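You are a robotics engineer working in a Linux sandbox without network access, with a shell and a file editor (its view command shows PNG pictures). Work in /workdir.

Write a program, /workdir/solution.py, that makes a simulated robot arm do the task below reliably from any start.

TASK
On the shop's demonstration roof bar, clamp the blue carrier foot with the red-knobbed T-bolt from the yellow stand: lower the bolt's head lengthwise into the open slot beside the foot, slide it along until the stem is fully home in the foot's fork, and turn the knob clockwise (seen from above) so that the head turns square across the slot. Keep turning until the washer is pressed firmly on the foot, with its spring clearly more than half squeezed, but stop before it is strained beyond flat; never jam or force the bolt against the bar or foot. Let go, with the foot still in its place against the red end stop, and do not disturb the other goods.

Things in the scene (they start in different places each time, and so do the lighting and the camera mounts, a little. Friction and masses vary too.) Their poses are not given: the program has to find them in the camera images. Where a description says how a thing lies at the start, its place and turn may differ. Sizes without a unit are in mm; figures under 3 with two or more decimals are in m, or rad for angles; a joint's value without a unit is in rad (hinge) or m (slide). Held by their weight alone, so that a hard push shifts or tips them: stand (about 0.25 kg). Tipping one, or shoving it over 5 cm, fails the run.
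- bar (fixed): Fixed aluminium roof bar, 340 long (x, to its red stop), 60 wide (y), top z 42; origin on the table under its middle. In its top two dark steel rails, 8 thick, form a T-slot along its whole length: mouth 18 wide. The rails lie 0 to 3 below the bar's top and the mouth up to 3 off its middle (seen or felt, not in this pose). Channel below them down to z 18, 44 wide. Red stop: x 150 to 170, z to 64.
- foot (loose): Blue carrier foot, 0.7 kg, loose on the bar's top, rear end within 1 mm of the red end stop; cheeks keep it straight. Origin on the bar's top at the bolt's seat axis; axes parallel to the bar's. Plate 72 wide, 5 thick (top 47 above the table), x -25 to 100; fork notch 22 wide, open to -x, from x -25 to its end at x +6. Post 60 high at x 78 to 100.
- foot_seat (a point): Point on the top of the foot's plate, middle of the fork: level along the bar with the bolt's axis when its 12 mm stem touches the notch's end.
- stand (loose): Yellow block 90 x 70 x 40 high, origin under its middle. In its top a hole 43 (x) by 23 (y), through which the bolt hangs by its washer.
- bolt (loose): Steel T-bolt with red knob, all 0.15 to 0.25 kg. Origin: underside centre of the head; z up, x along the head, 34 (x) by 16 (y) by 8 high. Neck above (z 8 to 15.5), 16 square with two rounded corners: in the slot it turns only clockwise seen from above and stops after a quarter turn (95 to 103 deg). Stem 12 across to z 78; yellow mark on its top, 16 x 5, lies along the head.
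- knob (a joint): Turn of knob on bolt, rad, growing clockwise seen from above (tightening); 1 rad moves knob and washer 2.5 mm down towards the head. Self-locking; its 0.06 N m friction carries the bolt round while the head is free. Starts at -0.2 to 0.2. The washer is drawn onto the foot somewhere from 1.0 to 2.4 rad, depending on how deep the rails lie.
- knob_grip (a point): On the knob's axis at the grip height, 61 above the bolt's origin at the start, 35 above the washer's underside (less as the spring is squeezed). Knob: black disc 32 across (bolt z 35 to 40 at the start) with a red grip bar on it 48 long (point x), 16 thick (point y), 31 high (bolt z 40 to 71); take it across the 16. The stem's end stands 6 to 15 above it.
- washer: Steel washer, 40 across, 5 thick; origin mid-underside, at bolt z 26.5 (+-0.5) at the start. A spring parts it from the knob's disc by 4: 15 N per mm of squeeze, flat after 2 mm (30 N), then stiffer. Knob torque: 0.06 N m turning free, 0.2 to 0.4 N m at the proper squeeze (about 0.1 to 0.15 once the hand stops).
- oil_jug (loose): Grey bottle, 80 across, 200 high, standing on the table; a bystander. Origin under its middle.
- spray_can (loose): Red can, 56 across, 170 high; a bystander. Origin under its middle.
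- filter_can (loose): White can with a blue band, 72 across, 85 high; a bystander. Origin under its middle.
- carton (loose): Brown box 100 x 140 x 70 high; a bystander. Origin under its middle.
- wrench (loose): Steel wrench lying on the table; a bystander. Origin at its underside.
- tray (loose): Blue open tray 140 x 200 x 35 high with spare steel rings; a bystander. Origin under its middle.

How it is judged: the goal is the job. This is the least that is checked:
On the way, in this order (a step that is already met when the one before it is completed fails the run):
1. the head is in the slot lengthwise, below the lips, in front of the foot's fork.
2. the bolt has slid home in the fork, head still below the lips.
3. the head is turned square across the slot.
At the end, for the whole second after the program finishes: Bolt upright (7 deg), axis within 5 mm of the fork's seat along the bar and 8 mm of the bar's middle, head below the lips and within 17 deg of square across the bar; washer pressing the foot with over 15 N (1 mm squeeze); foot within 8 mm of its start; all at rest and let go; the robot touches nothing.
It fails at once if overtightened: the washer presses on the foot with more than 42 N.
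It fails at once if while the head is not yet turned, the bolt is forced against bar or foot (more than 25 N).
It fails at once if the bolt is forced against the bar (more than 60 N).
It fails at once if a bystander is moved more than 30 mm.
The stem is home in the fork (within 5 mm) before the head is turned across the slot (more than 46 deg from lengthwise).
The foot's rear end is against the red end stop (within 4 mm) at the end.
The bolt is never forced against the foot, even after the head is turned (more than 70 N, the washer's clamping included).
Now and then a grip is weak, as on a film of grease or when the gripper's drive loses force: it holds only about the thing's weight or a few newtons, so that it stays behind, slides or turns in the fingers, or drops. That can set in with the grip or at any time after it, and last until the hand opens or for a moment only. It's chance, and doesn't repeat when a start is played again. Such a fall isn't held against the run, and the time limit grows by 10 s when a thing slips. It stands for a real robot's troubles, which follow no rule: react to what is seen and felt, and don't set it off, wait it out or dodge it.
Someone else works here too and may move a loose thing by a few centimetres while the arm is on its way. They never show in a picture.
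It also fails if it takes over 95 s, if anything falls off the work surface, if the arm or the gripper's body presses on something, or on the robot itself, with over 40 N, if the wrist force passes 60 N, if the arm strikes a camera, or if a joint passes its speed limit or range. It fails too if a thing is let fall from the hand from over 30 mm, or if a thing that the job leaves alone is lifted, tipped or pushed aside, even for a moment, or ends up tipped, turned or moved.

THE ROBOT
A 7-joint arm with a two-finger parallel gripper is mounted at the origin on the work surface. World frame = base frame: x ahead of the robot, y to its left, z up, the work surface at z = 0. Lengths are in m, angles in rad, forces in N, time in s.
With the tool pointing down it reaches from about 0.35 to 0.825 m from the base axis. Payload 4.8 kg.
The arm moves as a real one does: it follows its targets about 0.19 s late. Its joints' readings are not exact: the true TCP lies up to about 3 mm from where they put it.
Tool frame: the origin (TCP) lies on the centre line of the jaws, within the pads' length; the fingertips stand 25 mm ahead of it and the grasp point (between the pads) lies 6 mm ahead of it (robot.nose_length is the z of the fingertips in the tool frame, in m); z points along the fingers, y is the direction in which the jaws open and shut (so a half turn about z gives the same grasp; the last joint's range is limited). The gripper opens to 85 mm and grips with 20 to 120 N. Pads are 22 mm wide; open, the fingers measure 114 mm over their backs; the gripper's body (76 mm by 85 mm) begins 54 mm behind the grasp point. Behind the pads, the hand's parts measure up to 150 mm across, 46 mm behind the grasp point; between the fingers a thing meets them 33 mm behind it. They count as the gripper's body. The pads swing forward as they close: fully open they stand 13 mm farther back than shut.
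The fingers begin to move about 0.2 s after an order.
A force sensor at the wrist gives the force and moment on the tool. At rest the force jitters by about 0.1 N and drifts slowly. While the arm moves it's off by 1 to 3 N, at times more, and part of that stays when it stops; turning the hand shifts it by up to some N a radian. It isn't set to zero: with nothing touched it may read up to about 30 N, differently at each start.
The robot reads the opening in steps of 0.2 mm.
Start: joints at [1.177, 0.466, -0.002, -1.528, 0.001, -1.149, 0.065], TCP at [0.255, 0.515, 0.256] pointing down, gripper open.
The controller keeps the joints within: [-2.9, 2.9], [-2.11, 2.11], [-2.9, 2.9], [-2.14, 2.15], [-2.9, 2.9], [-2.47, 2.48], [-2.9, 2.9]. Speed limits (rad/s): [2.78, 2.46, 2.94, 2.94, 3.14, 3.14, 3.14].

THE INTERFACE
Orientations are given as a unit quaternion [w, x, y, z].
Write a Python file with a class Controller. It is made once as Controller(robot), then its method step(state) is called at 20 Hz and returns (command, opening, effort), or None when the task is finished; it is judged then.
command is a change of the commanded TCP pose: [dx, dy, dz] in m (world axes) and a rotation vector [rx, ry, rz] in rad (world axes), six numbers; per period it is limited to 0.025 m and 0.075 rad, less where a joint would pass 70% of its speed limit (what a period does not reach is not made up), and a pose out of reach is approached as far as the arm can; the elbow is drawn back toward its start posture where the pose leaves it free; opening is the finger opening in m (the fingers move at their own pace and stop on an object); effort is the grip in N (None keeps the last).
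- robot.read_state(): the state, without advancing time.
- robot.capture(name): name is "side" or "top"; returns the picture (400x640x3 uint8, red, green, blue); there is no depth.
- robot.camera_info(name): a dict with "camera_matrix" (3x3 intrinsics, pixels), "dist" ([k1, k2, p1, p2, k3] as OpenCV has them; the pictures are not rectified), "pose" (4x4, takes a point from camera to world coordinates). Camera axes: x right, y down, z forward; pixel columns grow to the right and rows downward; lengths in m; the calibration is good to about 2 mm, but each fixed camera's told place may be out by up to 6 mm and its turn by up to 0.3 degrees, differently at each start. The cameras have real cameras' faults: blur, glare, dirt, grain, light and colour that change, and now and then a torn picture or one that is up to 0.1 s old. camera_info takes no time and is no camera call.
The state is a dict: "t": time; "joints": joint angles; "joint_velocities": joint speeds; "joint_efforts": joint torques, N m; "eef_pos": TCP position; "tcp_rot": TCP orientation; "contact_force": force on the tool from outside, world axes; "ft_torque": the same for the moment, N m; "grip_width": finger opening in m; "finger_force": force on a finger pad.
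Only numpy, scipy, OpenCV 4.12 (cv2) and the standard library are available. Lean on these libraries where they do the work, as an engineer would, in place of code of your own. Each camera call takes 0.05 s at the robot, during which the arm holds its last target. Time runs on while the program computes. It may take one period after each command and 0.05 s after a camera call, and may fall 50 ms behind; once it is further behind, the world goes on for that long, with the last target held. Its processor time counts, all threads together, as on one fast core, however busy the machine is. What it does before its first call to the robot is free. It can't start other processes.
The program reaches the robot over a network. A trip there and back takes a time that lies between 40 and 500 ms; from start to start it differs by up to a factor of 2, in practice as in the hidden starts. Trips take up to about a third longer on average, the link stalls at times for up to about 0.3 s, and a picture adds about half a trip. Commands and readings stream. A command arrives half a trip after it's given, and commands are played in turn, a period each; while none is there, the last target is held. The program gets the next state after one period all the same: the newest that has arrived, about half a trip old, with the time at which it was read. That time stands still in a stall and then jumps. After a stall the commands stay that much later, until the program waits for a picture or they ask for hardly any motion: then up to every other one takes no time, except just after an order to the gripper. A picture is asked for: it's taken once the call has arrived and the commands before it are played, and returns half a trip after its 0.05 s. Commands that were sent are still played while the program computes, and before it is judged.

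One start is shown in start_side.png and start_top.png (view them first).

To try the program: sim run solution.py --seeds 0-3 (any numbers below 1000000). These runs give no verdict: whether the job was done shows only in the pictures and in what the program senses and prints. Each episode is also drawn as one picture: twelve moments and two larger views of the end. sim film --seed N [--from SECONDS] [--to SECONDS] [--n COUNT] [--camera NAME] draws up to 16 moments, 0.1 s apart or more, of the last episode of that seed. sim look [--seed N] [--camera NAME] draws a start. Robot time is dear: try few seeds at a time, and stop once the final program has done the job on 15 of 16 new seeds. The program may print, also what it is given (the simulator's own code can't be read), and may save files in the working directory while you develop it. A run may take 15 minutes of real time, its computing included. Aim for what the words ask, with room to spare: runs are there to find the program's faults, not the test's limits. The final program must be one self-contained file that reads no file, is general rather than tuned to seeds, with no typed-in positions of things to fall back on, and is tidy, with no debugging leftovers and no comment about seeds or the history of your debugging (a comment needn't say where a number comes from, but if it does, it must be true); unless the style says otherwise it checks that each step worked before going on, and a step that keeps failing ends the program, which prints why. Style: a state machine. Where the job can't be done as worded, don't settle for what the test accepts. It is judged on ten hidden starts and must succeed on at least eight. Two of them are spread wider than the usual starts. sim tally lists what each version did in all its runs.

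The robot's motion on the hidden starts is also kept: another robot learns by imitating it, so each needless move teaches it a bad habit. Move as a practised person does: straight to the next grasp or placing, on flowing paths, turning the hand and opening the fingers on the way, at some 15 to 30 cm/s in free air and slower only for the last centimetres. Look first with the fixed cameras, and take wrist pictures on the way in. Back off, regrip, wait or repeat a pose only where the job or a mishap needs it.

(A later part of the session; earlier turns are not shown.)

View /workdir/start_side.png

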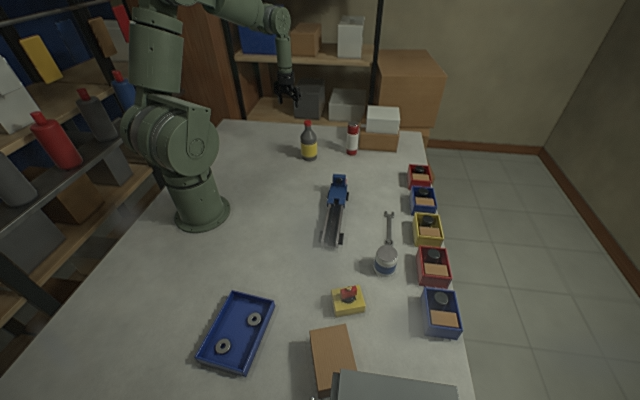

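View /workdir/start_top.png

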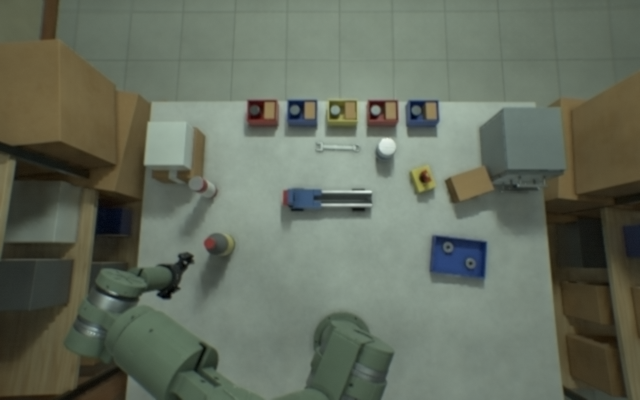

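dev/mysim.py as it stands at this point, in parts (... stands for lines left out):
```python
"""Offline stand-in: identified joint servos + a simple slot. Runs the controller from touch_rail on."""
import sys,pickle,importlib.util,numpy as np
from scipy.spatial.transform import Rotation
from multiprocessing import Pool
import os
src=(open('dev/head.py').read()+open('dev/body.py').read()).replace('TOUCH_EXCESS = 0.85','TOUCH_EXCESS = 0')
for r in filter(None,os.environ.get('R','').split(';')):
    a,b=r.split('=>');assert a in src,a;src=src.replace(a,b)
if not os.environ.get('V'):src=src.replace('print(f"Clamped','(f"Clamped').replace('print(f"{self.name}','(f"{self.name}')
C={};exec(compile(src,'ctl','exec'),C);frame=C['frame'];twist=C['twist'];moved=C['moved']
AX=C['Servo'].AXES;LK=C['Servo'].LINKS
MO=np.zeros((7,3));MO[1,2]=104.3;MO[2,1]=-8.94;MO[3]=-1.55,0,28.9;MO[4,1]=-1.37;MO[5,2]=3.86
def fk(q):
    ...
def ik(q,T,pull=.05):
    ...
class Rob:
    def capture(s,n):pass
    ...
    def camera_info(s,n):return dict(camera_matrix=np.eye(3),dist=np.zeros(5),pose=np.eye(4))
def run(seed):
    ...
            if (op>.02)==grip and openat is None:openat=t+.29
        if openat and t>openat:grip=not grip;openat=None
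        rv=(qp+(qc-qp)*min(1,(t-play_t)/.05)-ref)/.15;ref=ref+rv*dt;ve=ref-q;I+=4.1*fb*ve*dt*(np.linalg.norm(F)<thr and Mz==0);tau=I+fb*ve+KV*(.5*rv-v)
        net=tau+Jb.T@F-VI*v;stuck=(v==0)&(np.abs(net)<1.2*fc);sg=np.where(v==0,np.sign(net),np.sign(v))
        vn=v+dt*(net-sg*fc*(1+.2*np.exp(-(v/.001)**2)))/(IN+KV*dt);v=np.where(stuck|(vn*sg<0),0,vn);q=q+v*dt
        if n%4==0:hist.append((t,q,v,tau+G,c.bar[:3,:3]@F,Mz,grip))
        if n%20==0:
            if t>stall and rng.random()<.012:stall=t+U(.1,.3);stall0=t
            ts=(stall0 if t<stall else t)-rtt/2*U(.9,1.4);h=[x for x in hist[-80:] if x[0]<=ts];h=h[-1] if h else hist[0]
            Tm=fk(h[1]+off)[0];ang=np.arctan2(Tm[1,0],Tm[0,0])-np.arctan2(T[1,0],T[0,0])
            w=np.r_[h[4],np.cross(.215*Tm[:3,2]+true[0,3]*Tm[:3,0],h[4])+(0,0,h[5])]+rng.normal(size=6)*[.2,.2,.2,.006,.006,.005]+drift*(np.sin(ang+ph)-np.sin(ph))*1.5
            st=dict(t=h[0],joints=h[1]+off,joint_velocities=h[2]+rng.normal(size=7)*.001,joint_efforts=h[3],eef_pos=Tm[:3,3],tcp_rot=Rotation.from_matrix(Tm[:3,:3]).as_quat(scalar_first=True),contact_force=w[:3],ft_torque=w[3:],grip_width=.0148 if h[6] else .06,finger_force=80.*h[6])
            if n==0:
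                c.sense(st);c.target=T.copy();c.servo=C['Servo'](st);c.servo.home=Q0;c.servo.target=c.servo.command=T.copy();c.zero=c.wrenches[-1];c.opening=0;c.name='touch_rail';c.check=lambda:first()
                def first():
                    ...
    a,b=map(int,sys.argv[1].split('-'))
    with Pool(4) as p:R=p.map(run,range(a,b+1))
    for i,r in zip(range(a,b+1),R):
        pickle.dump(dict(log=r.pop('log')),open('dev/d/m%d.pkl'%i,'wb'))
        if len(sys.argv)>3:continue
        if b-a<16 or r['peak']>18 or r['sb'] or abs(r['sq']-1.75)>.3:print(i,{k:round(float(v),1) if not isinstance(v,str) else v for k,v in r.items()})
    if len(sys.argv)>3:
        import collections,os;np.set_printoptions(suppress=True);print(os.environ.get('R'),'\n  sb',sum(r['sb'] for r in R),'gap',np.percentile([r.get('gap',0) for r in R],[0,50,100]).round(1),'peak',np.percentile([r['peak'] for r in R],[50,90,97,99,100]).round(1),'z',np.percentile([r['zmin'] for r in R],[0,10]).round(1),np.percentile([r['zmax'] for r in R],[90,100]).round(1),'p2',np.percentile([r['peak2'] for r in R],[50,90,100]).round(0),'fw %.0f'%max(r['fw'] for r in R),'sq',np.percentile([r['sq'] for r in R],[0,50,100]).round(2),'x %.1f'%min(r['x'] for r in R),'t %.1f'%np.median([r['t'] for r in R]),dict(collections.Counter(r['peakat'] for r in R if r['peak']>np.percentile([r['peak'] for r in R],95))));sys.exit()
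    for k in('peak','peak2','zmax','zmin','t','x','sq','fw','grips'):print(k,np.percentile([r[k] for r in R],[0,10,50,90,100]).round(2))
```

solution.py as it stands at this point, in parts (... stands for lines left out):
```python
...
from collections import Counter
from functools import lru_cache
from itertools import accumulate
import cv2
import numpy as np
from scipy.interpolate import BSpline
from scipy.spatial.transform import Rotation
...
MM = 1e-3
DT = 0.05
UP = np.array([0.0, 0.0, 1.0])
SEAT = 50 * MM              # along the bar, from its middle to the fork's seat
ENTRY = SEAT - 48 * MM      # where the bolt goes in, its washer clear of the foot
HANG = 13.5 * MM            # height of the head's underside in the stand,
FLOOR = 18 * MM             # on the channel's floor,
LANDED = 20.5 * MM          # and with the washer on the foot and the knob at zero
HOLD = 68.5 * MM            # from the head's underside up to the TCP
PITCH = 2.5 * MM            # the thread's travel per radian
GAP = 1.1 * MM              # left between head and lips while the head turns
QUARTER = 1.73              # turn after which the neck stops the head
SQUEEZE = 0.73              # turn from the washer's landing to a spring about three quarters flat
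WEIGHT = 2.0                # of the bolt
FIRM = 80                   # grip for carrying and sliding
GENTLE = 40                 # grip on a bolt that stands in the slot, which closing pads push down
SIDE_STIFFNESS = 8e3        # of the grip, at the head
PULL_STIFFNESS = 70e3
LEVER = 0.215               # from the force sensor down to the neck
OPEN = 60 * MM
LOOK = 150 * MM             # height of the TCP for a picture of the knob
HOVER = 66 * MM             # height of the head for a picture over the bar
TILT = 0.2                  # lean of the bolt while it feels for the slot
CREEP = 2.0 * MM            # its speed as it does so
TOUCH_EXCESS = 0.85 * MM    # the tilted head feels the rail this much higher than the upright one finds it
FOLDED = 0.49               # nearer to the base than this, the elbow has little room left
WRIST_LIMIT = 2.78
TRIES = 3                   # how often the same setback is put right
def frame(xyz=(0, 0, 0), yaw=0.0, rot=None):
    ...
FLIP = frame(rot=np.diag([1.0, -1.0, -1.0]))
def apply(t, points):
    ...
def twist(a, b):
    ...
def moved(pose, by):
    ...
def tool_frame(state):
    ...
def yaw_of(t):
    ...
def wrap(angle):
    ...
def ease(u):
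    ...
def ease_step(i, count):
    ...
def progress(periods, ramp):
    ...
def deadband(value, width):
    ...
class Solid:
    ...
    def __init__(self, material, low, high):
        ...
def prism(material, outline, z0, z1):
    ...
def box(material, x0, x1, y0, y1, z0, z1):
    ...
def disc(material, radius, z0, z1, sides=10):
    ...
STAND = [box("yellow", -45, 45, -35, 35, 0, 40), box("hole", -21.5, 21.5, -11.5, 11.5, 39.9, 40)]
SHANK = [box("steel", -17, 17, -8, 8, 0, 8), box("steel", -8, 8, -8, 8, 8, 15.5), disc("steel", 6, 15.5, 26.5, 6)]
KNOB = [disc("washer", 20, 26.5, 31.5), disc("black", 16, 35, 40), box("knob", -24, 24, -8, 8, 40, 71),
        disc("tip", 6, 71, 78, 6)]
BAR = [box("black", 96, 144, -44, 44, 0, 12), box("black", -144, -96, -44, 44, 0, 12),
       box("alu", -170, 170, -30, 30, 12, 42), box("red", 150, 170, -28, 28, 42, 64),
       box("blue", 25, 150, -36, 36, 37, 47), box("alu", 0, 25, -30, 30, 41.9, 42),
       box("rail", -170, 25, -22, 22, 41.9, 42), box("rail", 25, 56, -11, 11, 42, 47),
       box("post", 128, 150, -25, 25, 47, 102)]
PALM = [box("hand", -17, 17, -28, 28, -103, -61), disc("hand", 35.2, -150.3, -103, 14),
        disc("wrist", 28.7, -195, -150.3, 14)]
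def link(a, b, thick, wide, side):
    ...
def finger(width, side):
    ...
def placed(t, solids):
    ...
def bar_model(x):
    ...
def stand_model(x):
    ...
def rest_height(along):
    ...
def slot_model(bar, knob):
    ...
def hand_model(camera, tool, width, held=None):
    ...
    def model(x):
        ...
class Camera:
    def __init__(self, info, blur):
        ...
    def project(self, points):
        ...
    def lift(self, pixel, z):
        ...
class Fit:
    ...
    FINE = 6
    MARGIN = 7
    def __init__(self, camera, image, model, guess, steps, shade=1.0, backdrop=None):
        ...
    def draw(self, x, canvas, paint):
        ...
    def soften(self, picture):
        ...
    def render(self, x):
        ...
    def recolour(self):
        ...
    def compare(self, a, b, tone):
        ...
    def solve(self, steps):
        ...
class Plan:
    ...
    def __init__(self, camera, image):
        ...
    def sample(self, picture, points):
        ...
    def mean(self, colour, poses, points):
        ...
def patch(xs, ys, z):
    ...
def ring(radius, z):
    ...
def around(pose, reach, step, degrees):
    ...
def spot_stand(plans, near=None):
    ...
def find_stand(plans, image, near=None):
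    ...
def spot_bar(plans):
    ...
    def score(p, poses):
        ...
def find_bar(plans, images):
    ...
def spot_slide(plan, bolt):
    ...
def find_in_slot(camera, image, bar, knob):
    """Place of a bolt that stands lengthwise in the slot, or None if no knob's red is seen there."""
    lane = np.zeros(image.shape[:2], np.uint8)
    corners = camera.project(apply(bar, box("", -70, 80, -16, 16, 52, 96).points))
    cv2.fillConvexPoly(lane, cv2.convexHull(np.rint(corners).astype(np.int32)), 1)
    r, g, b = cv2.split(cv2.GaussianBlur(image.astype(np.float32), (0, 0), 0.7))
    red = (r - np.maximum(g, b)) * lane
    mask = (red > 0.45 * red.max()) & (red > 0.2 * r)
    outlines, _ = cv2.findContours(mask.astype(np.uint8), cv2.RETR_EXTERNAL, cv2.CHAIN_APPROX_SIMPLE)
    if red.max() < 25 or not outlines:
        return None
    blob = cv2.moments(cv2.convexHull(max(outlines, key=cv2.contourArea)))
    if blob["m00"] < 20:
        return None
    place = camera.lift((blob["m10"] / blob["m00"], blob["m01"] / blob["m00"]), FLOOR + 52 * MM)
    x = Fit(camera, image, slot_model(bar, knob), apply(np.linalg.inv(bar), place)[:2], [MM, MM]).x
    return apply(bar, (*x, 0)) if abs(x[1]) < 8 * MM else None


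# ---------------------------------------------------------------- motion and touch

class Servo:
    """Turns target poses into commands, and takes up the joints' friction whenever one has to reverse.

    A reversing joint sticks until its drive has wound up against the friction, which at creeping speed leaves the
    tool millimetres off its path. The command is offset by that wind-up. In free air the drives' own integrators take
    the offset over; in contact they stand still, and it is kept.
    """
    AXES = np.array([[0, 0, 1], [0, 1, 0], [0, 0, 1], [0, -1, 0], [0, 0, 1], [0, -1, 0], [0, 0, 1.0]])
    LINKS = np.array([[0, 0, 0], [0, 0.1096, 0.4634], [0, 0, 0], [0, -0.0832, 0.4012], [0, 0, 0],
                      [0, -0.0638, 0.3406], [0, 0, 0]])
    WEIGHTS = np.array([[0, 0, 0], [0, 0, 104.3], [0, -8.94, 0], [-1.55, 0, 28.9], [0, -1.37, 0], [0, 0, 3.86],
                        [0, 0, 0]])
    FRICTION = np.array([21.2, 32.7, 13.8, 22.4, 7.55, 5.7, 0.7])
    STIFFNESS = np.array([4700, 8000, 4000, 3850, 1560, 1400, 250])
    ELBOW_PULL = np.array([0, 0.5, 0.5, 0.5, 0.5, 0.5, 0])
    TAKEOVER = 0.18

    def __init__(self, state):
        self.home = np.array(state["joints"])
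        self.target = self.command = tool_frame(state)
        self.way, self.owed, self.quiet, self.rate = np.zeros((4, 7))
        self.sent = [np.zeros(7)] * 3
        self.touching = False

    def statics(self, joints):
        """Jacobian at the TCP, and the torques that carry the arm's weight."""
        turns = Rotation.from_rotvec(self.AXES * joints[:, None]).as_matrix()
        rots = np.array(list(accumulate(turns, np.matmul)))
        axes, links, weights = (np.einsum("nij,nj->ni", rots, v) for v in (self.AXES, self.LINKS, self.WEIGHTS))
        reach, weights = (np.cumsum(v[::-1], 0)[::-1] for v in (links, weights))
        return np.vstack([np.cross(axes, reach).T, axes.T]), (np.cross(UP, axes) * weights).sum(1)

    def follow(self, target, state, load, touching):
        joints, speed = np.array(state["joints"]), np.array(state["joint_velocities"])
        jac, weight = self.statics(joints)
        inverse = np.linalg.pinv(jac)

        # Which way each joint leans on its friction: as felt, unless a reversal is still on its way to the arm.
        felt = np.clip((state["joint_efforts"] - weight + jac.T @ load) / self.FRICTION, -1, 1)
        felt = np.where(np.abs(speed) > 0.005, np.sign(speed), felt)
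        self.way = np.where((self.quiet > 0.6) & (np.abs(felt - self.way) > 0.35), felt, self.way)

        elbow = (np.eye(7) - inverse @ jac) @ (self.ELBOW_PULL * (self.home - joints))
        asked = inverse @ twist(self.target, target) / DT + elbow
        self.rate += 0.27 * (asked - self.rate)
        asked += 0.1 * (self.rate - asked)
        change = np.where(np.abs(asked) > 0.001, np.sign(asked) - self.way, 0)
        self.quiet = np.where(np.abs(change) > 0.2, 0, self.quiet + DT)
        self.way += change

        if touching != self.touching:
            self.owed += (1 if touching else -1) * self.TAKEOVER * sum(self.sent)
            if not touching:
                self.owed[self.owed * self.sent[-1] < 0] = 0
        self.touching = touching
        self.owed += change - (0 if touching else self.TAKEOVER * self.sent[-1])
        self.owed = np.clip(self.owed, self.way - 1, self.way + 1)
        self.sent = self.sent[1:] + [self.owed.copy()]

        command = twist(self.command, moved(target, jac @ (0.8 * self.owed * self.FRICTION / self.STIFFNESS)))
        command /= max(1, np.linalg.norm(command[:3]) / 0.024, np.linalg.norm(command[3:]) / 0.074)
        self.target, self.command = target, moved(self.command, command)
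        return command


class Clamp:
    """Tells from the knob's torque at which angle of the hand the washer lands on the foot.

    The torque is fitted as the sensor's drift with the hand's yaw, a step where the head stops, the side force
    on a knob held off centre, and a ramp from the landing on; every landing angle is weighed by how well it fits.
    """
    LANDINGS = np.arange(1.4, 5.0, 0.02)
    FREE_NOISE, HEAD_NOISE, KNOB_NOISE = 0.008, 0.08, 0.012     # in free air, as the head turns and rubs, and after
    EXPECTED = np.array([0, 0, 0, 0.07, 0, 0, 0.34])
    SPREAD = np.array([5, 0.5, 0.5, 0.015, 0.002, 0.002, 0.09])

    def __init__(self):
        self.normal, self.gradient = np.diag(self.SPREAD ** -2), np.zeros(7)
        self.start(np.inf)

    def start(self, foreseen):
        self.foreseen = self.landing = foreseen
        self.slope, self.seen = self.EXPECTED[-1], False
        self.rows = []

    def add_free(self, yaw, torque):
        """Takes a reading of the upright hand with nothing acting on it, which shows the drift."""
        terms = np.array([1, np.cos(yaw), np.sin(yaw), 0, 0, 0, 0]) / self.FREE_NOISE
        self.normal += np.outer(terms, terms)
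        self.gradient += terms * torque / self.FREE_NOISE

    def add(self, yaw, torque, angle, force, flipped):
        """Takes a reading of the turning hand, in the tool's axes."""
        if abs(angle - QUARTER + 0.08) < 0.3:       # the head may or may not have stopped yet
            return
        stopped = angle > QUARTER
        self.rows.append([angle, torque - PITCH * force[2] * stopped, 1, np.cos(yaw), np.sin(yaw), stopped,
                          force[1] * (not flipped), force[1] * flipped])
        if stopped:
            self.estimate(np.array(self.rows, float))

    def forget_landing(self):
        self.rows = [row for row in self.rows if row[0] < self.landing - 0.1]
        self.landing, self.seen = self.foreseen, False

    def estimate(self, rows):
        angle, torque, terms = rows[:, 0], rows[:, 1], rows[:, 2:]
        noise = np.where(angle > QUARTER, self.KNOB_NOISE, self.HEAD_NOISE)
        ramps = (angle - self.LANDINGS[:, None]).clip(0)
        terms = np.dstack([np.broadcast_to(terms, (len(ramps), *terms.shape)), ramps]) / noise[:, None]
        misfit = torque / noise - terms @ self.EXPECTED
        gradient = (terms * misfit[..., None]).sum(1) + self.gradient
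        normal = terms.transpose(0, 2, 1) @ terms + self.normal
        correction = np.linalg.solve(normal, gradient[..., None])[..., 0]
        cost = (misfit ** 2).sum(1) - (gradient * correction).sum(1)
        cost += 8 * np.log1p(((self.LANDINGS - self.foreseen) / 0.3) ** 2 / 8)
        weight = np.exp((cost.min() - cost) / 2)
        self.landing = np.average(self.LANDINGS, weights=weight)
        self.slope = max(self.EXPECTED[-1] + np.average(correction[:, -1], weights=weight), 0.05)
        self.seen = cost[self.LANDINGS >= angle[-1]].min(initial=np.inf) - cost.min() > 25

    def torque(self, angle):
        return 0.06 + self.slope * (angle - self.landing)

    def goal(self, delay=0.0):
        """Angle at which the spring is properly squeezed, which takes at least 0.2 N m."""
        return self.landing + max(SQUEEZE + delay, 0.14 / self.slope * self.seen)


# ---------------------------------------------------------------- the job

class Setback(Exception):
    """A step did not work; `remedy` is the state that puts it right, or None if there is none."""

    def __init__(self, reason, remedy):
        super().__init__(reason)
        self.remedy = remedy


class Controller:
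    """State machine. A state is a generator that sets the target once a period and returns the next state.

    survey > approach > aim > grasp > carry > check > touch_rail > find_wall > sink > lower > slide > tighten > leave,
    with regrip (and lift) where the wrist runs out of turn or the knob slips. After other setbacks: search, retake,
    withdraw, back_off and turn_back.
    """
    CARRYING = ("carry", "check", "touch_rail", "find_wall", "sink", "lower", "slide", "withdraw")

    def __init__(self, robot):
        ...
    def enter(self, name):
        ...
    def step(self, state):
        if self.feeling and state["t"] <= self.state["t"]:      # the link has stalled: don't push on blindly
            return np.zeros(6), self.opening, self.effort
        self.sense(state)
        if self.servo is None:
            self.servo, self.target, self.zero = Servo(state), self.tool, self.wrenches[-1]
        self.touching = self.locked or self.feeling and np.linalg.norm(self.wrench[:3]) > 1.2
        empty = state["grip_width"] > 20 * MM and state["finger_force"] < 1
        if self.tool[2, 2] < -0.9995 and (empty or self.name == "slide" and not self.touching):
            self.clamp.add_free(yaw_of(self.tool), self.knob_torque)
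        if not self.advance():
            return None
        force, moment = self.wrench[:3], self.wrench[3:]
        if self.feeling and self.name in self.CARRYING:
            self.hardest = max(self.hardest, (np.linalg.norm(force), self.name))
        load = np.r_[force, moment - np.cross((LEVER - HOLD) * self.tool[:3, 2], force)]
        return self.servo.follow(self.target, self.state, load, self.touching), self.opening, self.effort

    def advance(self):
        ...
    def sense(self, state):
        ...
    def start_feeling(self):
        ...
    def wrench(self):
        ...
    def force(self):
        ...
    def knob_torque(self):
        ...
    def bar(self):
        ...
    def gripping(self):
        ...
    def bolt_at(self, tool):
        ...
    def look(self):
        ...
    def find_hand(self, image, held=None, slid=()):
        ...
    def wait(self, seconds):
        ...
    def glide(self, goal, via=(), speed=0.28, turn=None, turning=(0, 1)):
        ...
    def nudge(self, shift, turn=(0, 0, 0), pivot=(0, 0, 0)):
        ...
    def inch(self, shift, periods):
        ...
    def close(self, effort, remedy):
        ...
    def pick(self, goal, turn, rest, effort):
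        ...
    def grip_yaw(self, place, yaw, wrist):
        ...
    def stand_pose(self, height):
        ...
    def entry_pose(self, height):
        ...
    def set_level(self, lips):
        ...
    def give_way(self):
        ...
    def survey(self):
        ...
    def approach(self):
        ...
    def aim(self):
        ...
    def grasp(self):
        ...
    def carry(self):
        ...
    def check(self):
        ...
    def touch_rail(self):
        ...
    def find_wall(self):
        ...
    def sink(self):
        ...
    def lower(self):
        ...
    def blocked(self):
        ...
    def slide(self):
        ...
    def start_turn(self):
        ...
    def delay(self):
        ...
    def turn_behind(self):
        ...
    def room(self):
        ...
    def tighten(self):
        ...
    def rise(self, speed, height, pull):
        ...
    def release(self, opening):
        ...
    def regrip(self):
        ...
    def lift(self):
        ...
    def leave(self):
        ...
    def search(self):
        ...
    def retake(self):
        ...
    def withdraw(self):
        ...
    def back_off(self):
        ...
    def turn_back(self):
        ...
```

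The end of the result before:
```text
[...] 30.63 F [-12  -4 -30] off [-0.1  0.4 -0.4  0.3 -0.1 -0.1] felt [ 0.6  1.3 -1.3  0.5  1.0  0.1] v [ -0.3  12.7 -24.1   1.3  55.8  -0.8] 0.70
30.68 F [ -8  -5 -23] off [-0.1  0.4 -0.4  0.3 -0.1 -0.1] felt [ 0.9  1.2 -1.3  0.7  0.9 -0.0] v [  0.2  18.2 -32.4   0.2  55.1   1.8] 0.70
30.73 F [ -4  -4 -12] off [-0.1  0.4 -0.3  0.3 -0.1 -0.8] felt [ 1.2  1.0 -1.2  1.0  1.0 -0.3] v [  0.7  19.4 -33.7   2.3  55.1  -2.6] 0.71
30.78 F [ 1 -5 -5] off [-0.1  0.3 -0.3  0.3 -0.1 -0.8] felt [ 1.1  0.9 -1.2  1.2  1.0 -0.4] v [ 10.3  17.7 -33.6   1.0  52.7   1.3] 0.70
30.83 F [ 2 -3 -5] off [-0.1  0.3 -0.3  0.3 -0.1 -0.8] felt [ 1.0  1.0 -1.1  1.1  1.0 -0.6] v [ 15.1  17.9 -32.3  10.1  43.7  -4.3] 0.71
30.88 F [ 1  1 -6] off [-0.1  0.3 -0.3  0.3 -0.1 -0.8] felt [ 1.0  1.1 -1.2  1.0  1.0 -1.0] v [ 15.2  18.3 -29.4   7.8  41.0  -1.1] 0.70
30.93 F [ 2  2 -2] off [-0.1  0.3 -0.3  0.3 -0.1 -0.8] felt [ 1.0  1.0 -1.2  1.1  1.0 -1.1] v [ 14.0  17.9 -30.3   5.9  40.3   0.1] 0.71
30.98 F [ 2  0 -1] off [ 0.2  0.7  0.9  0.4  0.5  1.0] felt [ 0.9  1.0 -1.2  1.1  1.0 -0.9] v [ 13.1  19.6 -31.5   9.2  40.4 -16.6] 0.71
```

```bash
cd /workdir; export OMP_NUM_THREADS=1; sed -i 's/rng.random()<.012/rng.random()<float(os.environ.get("ST",.012))/' dev/mysim.py; sed -n 79,86p dev/mysim.py; grep -n "environ.get('R')" dev/mysim.py | cut -c1-200
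export ST=.03
H='if self.feeling and state["t"] <= self.state["t"]:'
python3 dev/mysim.py 0-199 none q
R="$H=>if self.feeling and self.name not in ('lower','tighten') and state['t'] <= self.state['t']:" python3 dev/mysim.py 0-199 none q
R="return np.zeros(6), self.opening, self.effort=>return self.servo.follow(self.target, self.state, np.r_[self.wrench[:3], self.wrench[3:] - np.cross((LEVER - HOLD) * self.tool[:3, 2], self.wrench[:3])], self.touching), self.opening, self.effort" python3 dev/mysim.py 0-199 none q
R="$H=>if False:" python3 dev/mysim.py 0-199 none q
```

```text
        if queue and t>=queue[0][0] and t>=play_t+.05-1e-6:
            _,cm,op=queue.pop(0)
            if queue and queue[0][0]<t-.03 and np.abs(cm).max()<3e-4: cm=cm+queue.pop(0)[1]
            play_t=t;cmdT=moved(cmdT,cm);qp=qc;qc=ik(qc,cmdT)
            if (op>.02)==grip and openat is None:openat=t+.29
        if openat and t>openat:grip=not grip;openat=None
        rv=(qp+(qc-qp)*min(1,(t-play_t)/.05)-ref)/.15;ref=ref+rv*dt;ve=ref-q;I+=4.1*fb*ve*dt*(np.linalg.norm(F)<thr and Mz==0);tau=I+fb*ve+KV*(.5*rv-v)
        net=tau+Jb.T@F-VI*v;stuck=(v==0)&(np.abs(net)<1.2*fc);sg=np.where(v==0,np.sign(net),np.sign(v))
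115:        import collections,os;np.set_printoptions(suppress=True);print(os.environ.get('R'),'\n  sb',sum(r['sb'] for r in R),'gap',np.percentile([r.get('gap',0) for r in R],[0,50,100]).round(1),'pe
None 
  sb 0 gap [0.5 1.  2.4] peak [12.3 15.4 16.9 17.4 17.9] z [-0.3  0.4] [0.2 1.7] p2 [26. 37. 50.] fw 71 sq [1.56 1.77 3.36] x -2.0 t 23.0 {'lower': 6, 'find_wall': 4}
if self.feeling and state["t"] <= self.state["t"]:=>if self.feeling and self.name not in ('lower','tighten') and state['t'] <= self.state['t']: 
  sb 2 gap [-0.8  1.   2.4] peak [12.4 15.4 16.9 17.4 21.4] z [-0.8  0.4] [0.3 2.8] p2 [22. 29. 52.] fw 53 sq [1.4  1.77 2.77] x -2.2 t 22.4 {'lower': 6, 'find_wall': 4}
return np.zeros(6), self.opening, self.effort=>return self.servo.follow(self.target, self.state, np.r_[self.wrench[:3], self.wrench[3:] - np.cross((LEVER - HOLD) * self.tool[:3, 2], self.wrench[:3])], self.touching), self.opening, self.effort 
  sb 1 gap [-0.3  1.   1.8] peak [12.5 15.3 17.6 18.3 22.1] z [-1.4  0.4] [0.2 1.7] p2 [30. 41. 50.] fw 30 sq [1.58 1.77 2.  ] x -2.8 t 23.0 {'slide': 1, 'find_wall': 4, 'lower': 3, 'tighten': 1, 'sink': 1}
if self.feeling and state["t"] <= self.state["t"]:=>if False: 
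  sb 3 gap [-0.3  1.   1.3] peak [12.7 15.5 17.5 18.4 30.5] z [-2.   0.3] [0.4 1.8] p2 [23. 28. 41.] fw 30 sq [1.32 1.76 2.01] x -1.9 t 21.6 {'find_wall': 4, 'lower': 4, 'slide': 1, 'back_off': 1}
```

```bash
cd /workdir; export OMP_NUM_THREADS=1 ST=.03
H='if self.feeling and state["t"] <= self.state["t"]:'
python3 dev/mysim.py 0-199 none | grep "^[0-9]" | cut -c1-420; echo
R="$H=>if self.feeling and self.name not in ('lower','tighten') and state['t'] <= self.state['t']:" python3 dev/mysim.py 0-199 none | grep "^[0-9]" | cut -c1-420; sed -n 46,76p dev/mysim.py
```

```text
42 {'peak': 11.5, 'zmax': 1.2, 'zmin': -0.3, 'peak2': 26.2, 'peakat': 'sink', 'peak2at': 'tighten', 'gap': 2.4, 'wedge': 18.5, 'play': 2.5, 'true': 27.6, 'cl': '[3.4  2.53 0.32 4.13]', 'why': '{}', 't': 25.2, 'end': 'leave', 'x': -0.5, 'sq': 3.4, 'fw': 70.9, 'grips': 0.0, 'sb': 0.0}

8 {'peak': 15.5, 'zmax': -1.1, 'zmin': 1.3, 'peak2': 27.2, 'peakat': 'lower', 'peak2at': 'lift', 'gap': 1.0, 'wedge': 24.8, 'play': 4.4, 'true': 34.3, 'cl': '[3.45 3.39 0.31 4.29]', 'why': '{}', 't': 27.7, 'end': 'leave', 'x': -1.7, 'sq': 2.1, 'fw': 33.4, 'grips': 1.0, 'sb': 0.0}
42 {'peak': 11.5, 'zmax': 1.2, 'zmin': -0.3, 'peak2': 34.6, 'peakat': 'sink', 'peak2at': 'leave', 'gap': 2.4, 'wedge': 18.5, 'play': 2.5, 'true': 27.6, 'cl': '[2.05 2.53 0.22 3.87]', 'why': "{'the washer has landed before the head is up at the lips': 1}", 't': 27.9, 'end': 'leave', 'x': -0.7, 'sq': 2.8, 'fw': 53.1, 'grips': 0.0, 'sb': 1.0}
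54 {'peak': 21.4, 'zmax': -0.1, 'zmin': 1.0, 'peak2': 25.5, 'peakat': 'lower', 'peak2at': 'tighten', 'gap': 1.0, 'wedge': 24.1, 'play': 3.2, 'true': 29.5, 'cl': '[2.93 2.83 0.39 3.66]', 'why': '{}', 't': 21.2, 'end': 'leave', 'x': 2.2, 'sq': 1.7, 'fw': 26.1, 'grips': 0.0, 'sb': 0.0}
64 {'peak': 17.1, 'zmax': -0.7, 'zmin': 0.7, 'peak2': 17.3, 'peakat': 'find_wall', 'peak2at': 'tighten', 'gap': 1.5, 'wedge': 27.3, 'play': 2.5, 'true': 27.8, 'cl': '[2.53 2.62 0.22 3.35]', 'why': '{}', 't': 22.6, 'end': 'leave', 'x': 2.0, 'sq': 1.4, 'fw': 21.0, 'grips': 0.0, 'sb': 0.0}
182 {'peak': 14.0, 'zmax': -0.5, 'zmin': -0.8, 'peak2': 21.7, 'peakat': 'slide', 'peak2at': 'tighten', 'gap': 1.0, 'wedge': 27.5, 'play': 4.0, 'true': 33.8, 'cl': '[3.39 3.37 0.4  4.11]', 'why': "{'the bolt is stopped short of the seat': 1}", 't': 22.9, 'end': 'leave', 'x': 0.7, 'sq': 1.8, 'fw': 26.4, 'grips': 0.0, 'sb': 1.0}
198 {'peak': 13.1, 'zmax': -1.6, 'zmin': 1.2, 'peak2': 27.9, 'peakat': 'lower', 'peak2at': 'regrip', 'gap': 0.6, 'wedge': 20.1, 'play': 4.0, 'true': 33.5, 'cl': '[3.41 3.38 0.39 4.23]', 'why': '{}', 't': 28.2, 'end': 'leave', 'x': -0.8, 'sq': 2.1, 'fw': 33.9, 'grips': 1.0, 'sb': 0.0}
        if yaw0 is None:yaw0=hy
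        dturn=-C['wrap'](hy-yaw0);yaw0=hy;Mz=0;dk=0
        Ly=y+.008*np.cos(roll);Lz=b[2]-.008*np.sin(roll);back=y-.008*np.cos(roll)
        if b[2]+.008*np.sin(roll)<zr-.0002 and back>-.009:inside=True
        if not inside:N[2]+=K[2]*max(0,zr-(Lz+min(Ly+.009,.016)*np.tan(roll))) if back<-.009 else 0
        else:N[1]+=K[1]*max(0,-.009-back)*c.sign
        if Lz<zr:N[1]-=K[1]*max(0,Ly+min(zr-Lz,.015)*np.tan(roll)-.009)*c.sign
        if head>=stop:N[1]=-K[1]*(b[1]-yc)
        N[0]-=K[0]*max(0,b[0]-xs);Nw=0
        if grip and tag in('tighten','regrip','leave') and dturn>0:
            if head<stop:head+=dturn
            else:k+=dturn;dk=1
        wz=b[2]+.0265+wh-.0025*k0
        if head>=stop:
            if hz is None:hz=b[2];res['gap']=(zl-hz)*1e3
            kz=hz-.0025*(k-k0)
            if not grip and sq==0:hz-=dt*.01
            if grip and not was:k+=lost;lost=0;dz=b[2]-kz
            if was and not grip:lost=c.turned-(k-k0+head)
            Pl=60e3*(b[2]-dz-kz)*grip
            if GREASE and not c.setbacks:dz+=(Pl-np.clip(Pl,-3,3))/60e3;Pl=np.clip(Pl,-3,3)
            sq=max(0,.047-(kz+.0265+wh-.0025*k0));Nw=15e3*sq;N[2]-=Pl
            if not grip:Tq=0
            if dturn>1e-6 and grip:Tq=.06+.0025*(Pl+Nw)+mur*Nw
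            Mz=Tq;hz=min(zl,hz+dt*1.9e-3*np.clip((Pl+Nw)/(wedge*max(Tq,.06)/.085),-9,9))
        else:
            N[2]+=K[2]*max(0,.018-b[2])
            if b[0]>.007:N[2]+=12e3*max(0,.047-wz)
        if bprev is not None:
            nn=N/(np.linalg.norm(N)+1e-9);ft-=K*(b-bprev);ft-=nn*(ft@nn);lim=mu*(np.linalg.norm(N)+Nw*.5);ft*=min(1,lim/(np.linalg.norm(ft)+1e-9))
        was=grip;bprev=b;F=(N+ft)*grip;Mz*=grip;key='peak' if head<.8 else 'peak2';Fw_max=max(Fw_max,Nw if Nw<30 else 30+(Nw-30)*2)
```

```bash
cd /workdir; export OMP_NUM_THREADS=1; python3 - <<'E'
b=open('dev/body.py').read()
b=b.replace('''        if self.feeling and state["t"] <= self.state["t"]:      # the link has stalled: don't push on blindly
''','''        # While the link stalls, don't creep on blindly. A turn goes on: stopping it short would make the elbow lurch.
        if self.feeling and self.name in self.CREEPING and state["t"] <= self.state["t"]:
''')
b=b.replace('''"slide", "withdraw")
''','''"slide", "withdraw")
    CREEPING = ("touch_rail", "find_wall", "sink", "slide", "lift")
''',1)
open('dev/body.py','w').write(b)
E
sh dev/mk; awk 'length>120' solution.py; grep -n CREEPING solution.py; python3 dev/mysim.py 0-199 none q;  GREASE=1 python3 dev/mysim.py 0-39 none q; sim run solution.py --seeds 500-503
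```

```text
611:    CREEPING = ("touch_rail", "find_wall", "sink", "slide", "lift")
640:        if self.feeling and self.name in self.CREEPING and state["t"] <= self.state["t"]:
None 
  sb 3 gap [-0.7  1.   1.8] peak [12.1 15.2 17.2 18.5 21.8] z [-1.3  0.5] [0.2 1.8] p2 [22. 27. 45.] fw 30 sq [1.48 1.76 1.98] x -2.5 t 21.8 {'lower': 6, 'find_wall': 2, 'slide': 2}
None 
  sb 36 gap [0.7 1.  1.3] peak [12.6 15.3 16.  16.7 17. ] z [-0.1  0.4] [0.2 0.8] p2 [32. 48. 77.] fw 36 sq [1.41 1.73 2.19] x -2.1 t 24.8 {'lower': 2}
seed 500: ran (34.42 s, 0.57 s of it while the program computed)
  peaks (forces smoothed over 0.04 s; joint_speed as a share of its limit): {'wrist_N': 18.97, 'joint_speed': 0.26}
  printed:
    Clamped. The bolt went home with at most 13 N (in sink). The washer landed after 3.16 rad (foreseen 3.20), and the turn ended after 3.89 rad at 0.29 N m.
seed 501: ran (35.5 s, 0.62 s of it while the program computed)
  peaks (forces smoothed over 0.04 s; joint_speed as a share of its limit): {'wrist_N': 16.84, 'joint_speed': 0.26}
  printed:
    Clamped. The bolt went home with at most 15 N (in find_wall). The washer landed after 2.65 rad (foreseen 2.53), and the turn ended after 3.38 rad at 0.26 N m.
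seed 502: ran (38.56 s, 0.48 s of it while the program computed)
  peaks (forces smoothed over 0.04 s; joint_speed as a share of its limit): {'wrist_N': 19.54, 'joint_speed': 0.39}
  printed:
    Clamped. The bolt went home with at most 13 N (in sink). The washer landed after 3.53 rad (foreseen 3.31), and the turn ended after 4.25 rad at 0.29 N m.
seed 503: ran (39.07 s, 0.65 s of it while the program computed)
  peaks (forces smoothed over 0.04 s; joint_speed as a share of its limit): {'wrist_N': 24.05, 'joint_speed': 0.38}
  printed:
    Clamped. The bolt went home with at most 13 N (in sink). The washer landed after 3.83 rad (foreseen 3.46), and the turn ended after 4.56 rad at 0.26 N m.
seed 500 drawn, picture: /workdir/pics/film_81_500.png
seed 501 drawn, picture: /workdir/pics/film_81_501.png
seed 502 drawn, picture: /workdir/pics/film_81_502.png
seed 503 drawn, picture: /workdir/pics/film_81_503.png
4 run
```

```bash
cd /workdir; export OMP_NUM_THREADS=1; GREASE=1 python3 dev/mysim.py 0-39 none | grep "^[0-9]" | sed -E "s/'zmax.*'peak2':/p2/; s/'gap.*'cl'//" | sort -t' ' -k5 -n -r | head -8 | cut -c1-330; sim run solution.py --seeds 504-507
```

```text
33 {'peak': 10.9, p2 77.2, 'peakat': 'lower', 'peak2at': 'leave', : '[3.2  3.16 0.36 3.93]', 'why': "{'the washer has landed before the head is up at the lips': 1}", 't': 24.9, 'end': 'leave', 'x': -0.1, 'sq': 1.7, 'fw': 25.1, 'grips': 0.0, 'sb': 1.0}
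38 {'peak': 12.0, p2 66.0, 'peakat': 'sink', 'peak2at': 'leave', : '[3.12 3.09 0.32 3.85]', 'why': "{'the washer has landed before the head is up at the lips': 1}", 't': 23.7, 'end': 'leave', 'x': -0.3, 'sq': 1.8, 'fw': 26.3, 'grips': 0.0, 'sb': 1.0}
24 {'peak': 13.2, p2 54.1, 'peakat': 'lower', 'peak2at': 'leave', : '[2.97 2.8  0.24 3.7 ]', 'why': "{'the washer has landed before the head is up at the lips': 1}", 't': 23.9, 'end': 'leave', 'x': 0.0, 'sq': 1.7, 'fw': 25.0, 'grips': 0.0, 'sb': 1.0}
34 {'peak': 13.1, p2 50.3, 'peakat': 'lower', 'peak2at': 'tighten', : '[2.91 2.71 0.32 3.62]', 'why': "{'the washer has landed before the head is up at the lips': 1}", 't': 24.7, 'end': 'leave', 'x': -1.6, 'sq': 1.4, 'fw': 21.4, 'grips': 0.0, 'sb': 1.0}
26 {'peak': 13.7, p2 48.0, 'peakat': 'lower', 'peak2at': 'regrip', : '[3.22 3.16 0.36 4.08]', 'why': "{'the washer has landed before the head is up at the lips': 1}", 't': 29.7, 'end': 'leave', 'x': -1.0, 'sq': 2.2, 'fw': 35.0, 'grips': 1.0, 'sb': 1.0}
36 {'peak': 12.4, p2 40.7, 'peakat': 'sink', 'peak2at': 'leave', : '[3.33 3.32 0.32 4.06]', 'why': "{'the washer has landed before the head is up at the lips': 1}", 't': 23.8, 'end': 'leave', 'x': -2.1, 'sq': 2.0, 'fw': 29.5, 'grips': 0.0, 'sb': 1.0}
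32 {'peak': 13.3, p2 40.1, 'peakat': 'lower', 'peak2at': 'leave', : '[2.72 2.68 0.3  3.43]', 'why': "{'the washer has landed before the head is up at the lips': 1}", 't': 24.8, 'end': 'leave', 'x': 0.3, 'sq': 1.6, 'fw': 23.9, 'grips': 0.0, 'sb': 1.0}
13 {'peak': 13.6, p2 40.0, 'peakat': 'find_wall', 'peak2at': 'tighten', : '[2.92 2.76 0.31 3.65]', 'why': "{'the washer has landed before the head is up at the lips': 1}", 't': 24.4, 'end': 'leave', 'x': 0.3, 'sq': 1.7, 'fw': 25.0, 'grips': 0.0, 'sb': 1.0}
seed 504: ran (35.07 s, 0.73 s of it while the program computed)
  peaks (forces smoothed over 0.04 s; joint_speed as a share of its limit): {'wrist_N': 21.08, 'joint_speed': 0.28}
  printed:
    Clamped. The bolt went home with at most 13 N (in sink). The washer landed after 3.49 rad (foreseen 3.55), and the turn ended after 4.22 rad at 0.26 N m.
seed 505: ran (34.88 s, 0.62 s of it while the program computed)
  peaks (forces smoothed over 0.04 s; joint_speed as a share of its limit): {'wrist_N': 17.11, 'joint_speed': 0.26}
  printed:
    Clamped. The bolt went home with at most 13 N (in sink). The washer landed after 3.14 rad (foreseen 3.20), and the turn ended after 3.87 rad at 0.25 N m.
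seed 506: ran (41.83 s, 0.72 s of it while the program computed)
  peaks (forces smoothed over 0.04 s; joint_speed as a share of its limit): {'wrist_N': 30.01, 'joint_speed': 0.38}
  printed:
    Clamped. The bolt went home with at most 15 N (in sink). The washer landed after 3.90 rad (foreseen 3.88), and the turn ended after 4.69 rad at 0.23 N m.
seed 507: ran (34.06 s, 0.71 s of it while the program computed)
  peaks (forces smoothed over 0.04 s; joint_speed as a share of its limit): {'wrist_N': 23.98, 'joint_speed': 0.23}
  printed:
    Clamped. The bolt went home with at most 17 N (in sink). The washer landed after 3.44 rad (foreseen 3.52), and the turn ended after 4.17 rad at 0.30 N m.
seed 504 drawn, picture: /workdir/pics/film_85_504.png
seed 505 drawn, picture: /workdir/pics/film_85_505.png
seed 506 drawn, picture: /workdir/pics/film_85_506.png
seed 507 drawn, picture: /workdir/pics/film_85_507.png
4 run
```

```bash
cd /workdir; export OMP_NUM_THREADS=1; sim run solution.py --seeds 508-511
```

View /workdir/pics/film_85_506.png

```text
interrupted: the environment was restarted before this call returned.
```

```text
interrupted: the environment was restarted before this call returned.
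```

Call bash:
```json
{"restart": true}
```

```bash
cd /workdir; cat dev/head.py dev/body.py | cmp - solution.py && echo same; python3 -c "import ast;ast.parse(open('solution.py').read())" && echo parses; timeout 60 sim tally | tail -8; ls -t pics | head -8; pgrep -af "sim run"; grep -l "seed 508" /tmp/bash_jobs.*/*/stdout 2>/dev/null | xargs -r cat
```

```text
same
parses
version 24, dev/fault.py: 1 runs, on seeds 101; peak wrist force 23 N, highest fall 0 mm, largest shift of a thing to be left alone 2 mm
version 25, solution.py: 4 runs, on seeds 200-203; peak wrist force 24 N, highest fall 0 mm, largest shift of a thing to be left alone 1 mm
version 26, dev/run.py: 1 runs, on seeds 200; peak wrist force 18 N, highest fall 0 mm, largest shift of a thing to be left alone 1 mm
version 27, solution.py: 4 runs, on seeds 300-303; peak wrist force 38 N, highest fall 0 mm, largest shift of a thing to be left alone 1 mm
version 28, dev/run.py: 1 runs, on seeds 300; peak wrist force 35 N, highest fall 0 mm, largest shift of a thing to be left alone 0 mm
version 29, solution.py: 4 runs, on seeds 400-403; peak wrist force 41 N, highest fall 0 mm, largest shift of a thing to be left alone 1 mm
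version 30, dev/run.py: 1 runs, on seeds 403; peak wrist force 33 N, highest fall 0 mm, largest shift of a thing to be left alone 1 mm
version 31, solution.py as it stands: 12 runs, on seeds 500-511; peak wrist force 30 N, highest fall 0 mm, largest shift of a thing to be left alone 1 mm
film_85_507.png
film_85_506.png
film_85_505.png
film_85_504.png
film_81_503.png
film_81_502.png
film_81_501.png
film_81_500.png
```

```bash
cd /workdir; export OMP_NUM_THREADS=1; timeout 270 sim run solution.py --seeds 512-515 2>&1 | tee dev/out512.txt
```

View /workdir/pics/film_85_506.png

```text
seed 512: ran (33.75 s, 0.78 s of it while the program computed)
  peaks (forces smoothed over 0.04 s; joint_speed as a share of its limit): {'wrist_N': 20.97, 'joint_speed': 0.25}
  printed:
    Clamped. The bolt went home with at most 14 N (in sink). The washer landed after 3.29 rad (foreseen 3.04), and the turn ended after 3.96 rad at 0.27 N m.
seed 513: ran (33.94 s, 0.64 s of it while the program computed)
  peaks (forces smoothed over 0.04 s; joint_speed as a share of its limit): {'wrist_N': 19.13, 'joint_speed': 0.28}
  printed:
    Clamped. The bolt went home with at most 12 N (in sink). The washer landed after 2.88 rad (foreseen 3.00), and the turn ended after 3.61 rad at 0.30 N m.
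seed 514: ran (39.9 s, 0.61 s of it while the program computed)
  peaks (forces smoothed over 0.04 s; joint_speed as a share of its limit): {'wrist_N': 19.89, 'joint_speed': 0.4}
  printed:
    Clamped. The bolt went home with at most 12 N (in sink). The washer landed after 3.70 rad (foreseen 3.75), and the turn ended after 4.43 rad at 0.31 N m.
seed 515: ran (33.74 s, 0.66 s of it while the program computed)
  peaks (forces smoothed over 0.04 s; joint_speed as a share of its limit): {'wrist_N': 22.39, 'joint_speed': 0.38}
  printed:
    Clamped. The bolt went home with at most 10 N (in sink). The washer landed after 4.15 rad (foreseen 4.13), and the turn ended after 4.83 rad at 0.27 N m.
seed 512 drawn, picture: /workdir/pics/film_93_512.png
seed 513 drawn, picture: /workdir/pics/film_93_513.png
seed 514 drawn, picture: /workdir/pics/film_93_514.png
seed 515 drawn, picture: /workdir/pics/film_93_515.png
4 run
```

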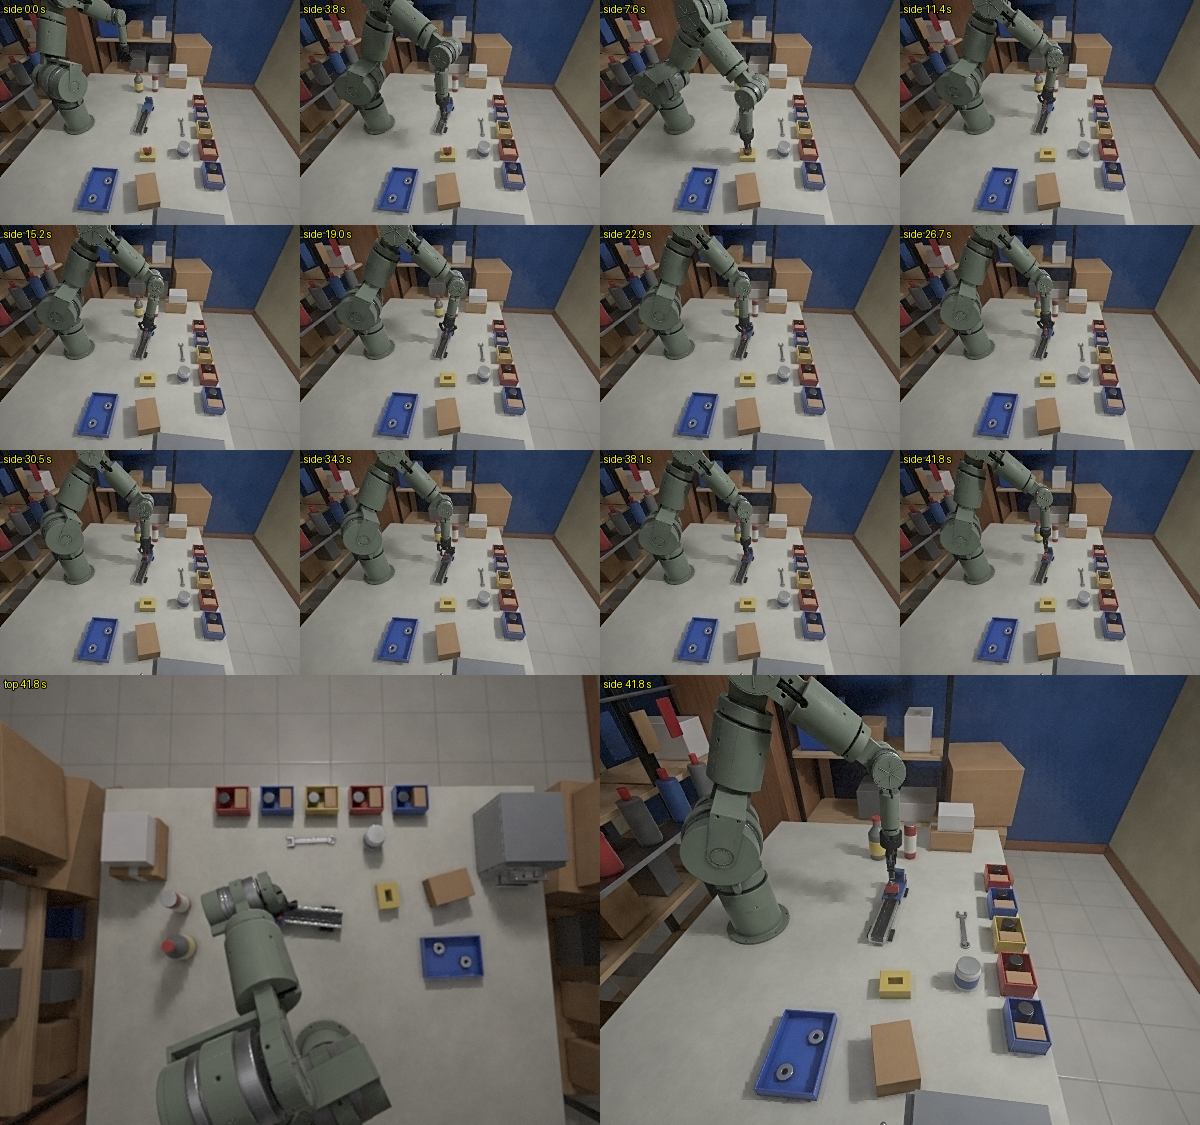

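```bash
cd /workdir; export OMP_NUM_THREADS=1; timeout 240 sim run solution.py --seeds 508-511 2>&1 | tee dev/out508.txt; timeout 30 sim tally | tail -1; grep -n -i -E "seed|debug|pickle|open\(|TODO" solution.py; awk 'length>120' solution.py; wc -l solution.py
```

```text
seed 508: ran (39.91 s, 0.75 s of it while the program computed)
  peaks (forces smoothed over 0.04 s; joint_speed as a share of its limit): {'wrist_N': 23.3, 'joint_speed': 0.4}
  printed:
    Clamped. The bolt went home with at most 12 N (in sink). The washer landed after 4.09 rad (foreseen 4.12), and the turn ended after 4.81 rad at 0.30 N m.
seed 509: ran (37.64 s, 0.73 s of it while the program computed)
  peaks (forces smoothed over 0.04 s; joint_speed as a share of its limit): {'wrist_N': 21.71, 'joint_speed': 0.39}
  printed:
    Clamped. The bolt went home with at most 14 N (in sink). The washer landed after 3.63 rad (foreseen 3.80), and the turn ended after 4.36 rad at 0.25 N m.
seed 510: ran (39.29 s, 0.67 s of it while the program computed)
  peaks (forces smoothed over 0.04 s; joint_speed as a share of its limit): {'wrist_N': 22.66, 'joint_speed': 0.4}
  printed:
    Clamped. The bolt went home with at most 6 N (in slide). The washer landed after 3.62 rad (foreseen 3.66), and the turn ended after 4.35 rad at 0.30 N m.
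seed 511: ran (34.33 s, 0.78 s of it while the program computed)
  peaks (forces smoothed over 0.04 s; joint_speed as a share of its limit): {'wrist_N': 22.74, 'joint_speed': 0.24}
  printed:
    Clamped. The bolt went home with at most 14 N (in sink). The washer landed after 3.30 rad (foreseen 3.29), and the turn ended after 4.03 rad at 0.27 N m.
seed 508 drawn, picture: /workdir/pics/film_97_508.png
seed 509 drawn, picture: /workdir/pics/film_97_509.png
seed 510 drawn, picture: /workdir/pics/film_97_510.png
seed 511 drawn, picture: /workdir/pics/film_97_511.png
4 run
version 31, solution.py as it stands: 20 runs, on seeds 500-515; peak wrist force 30 N, highest fall 0 mm, largest shift of a thing to be left alone 2 mm
1165 solution.py
```

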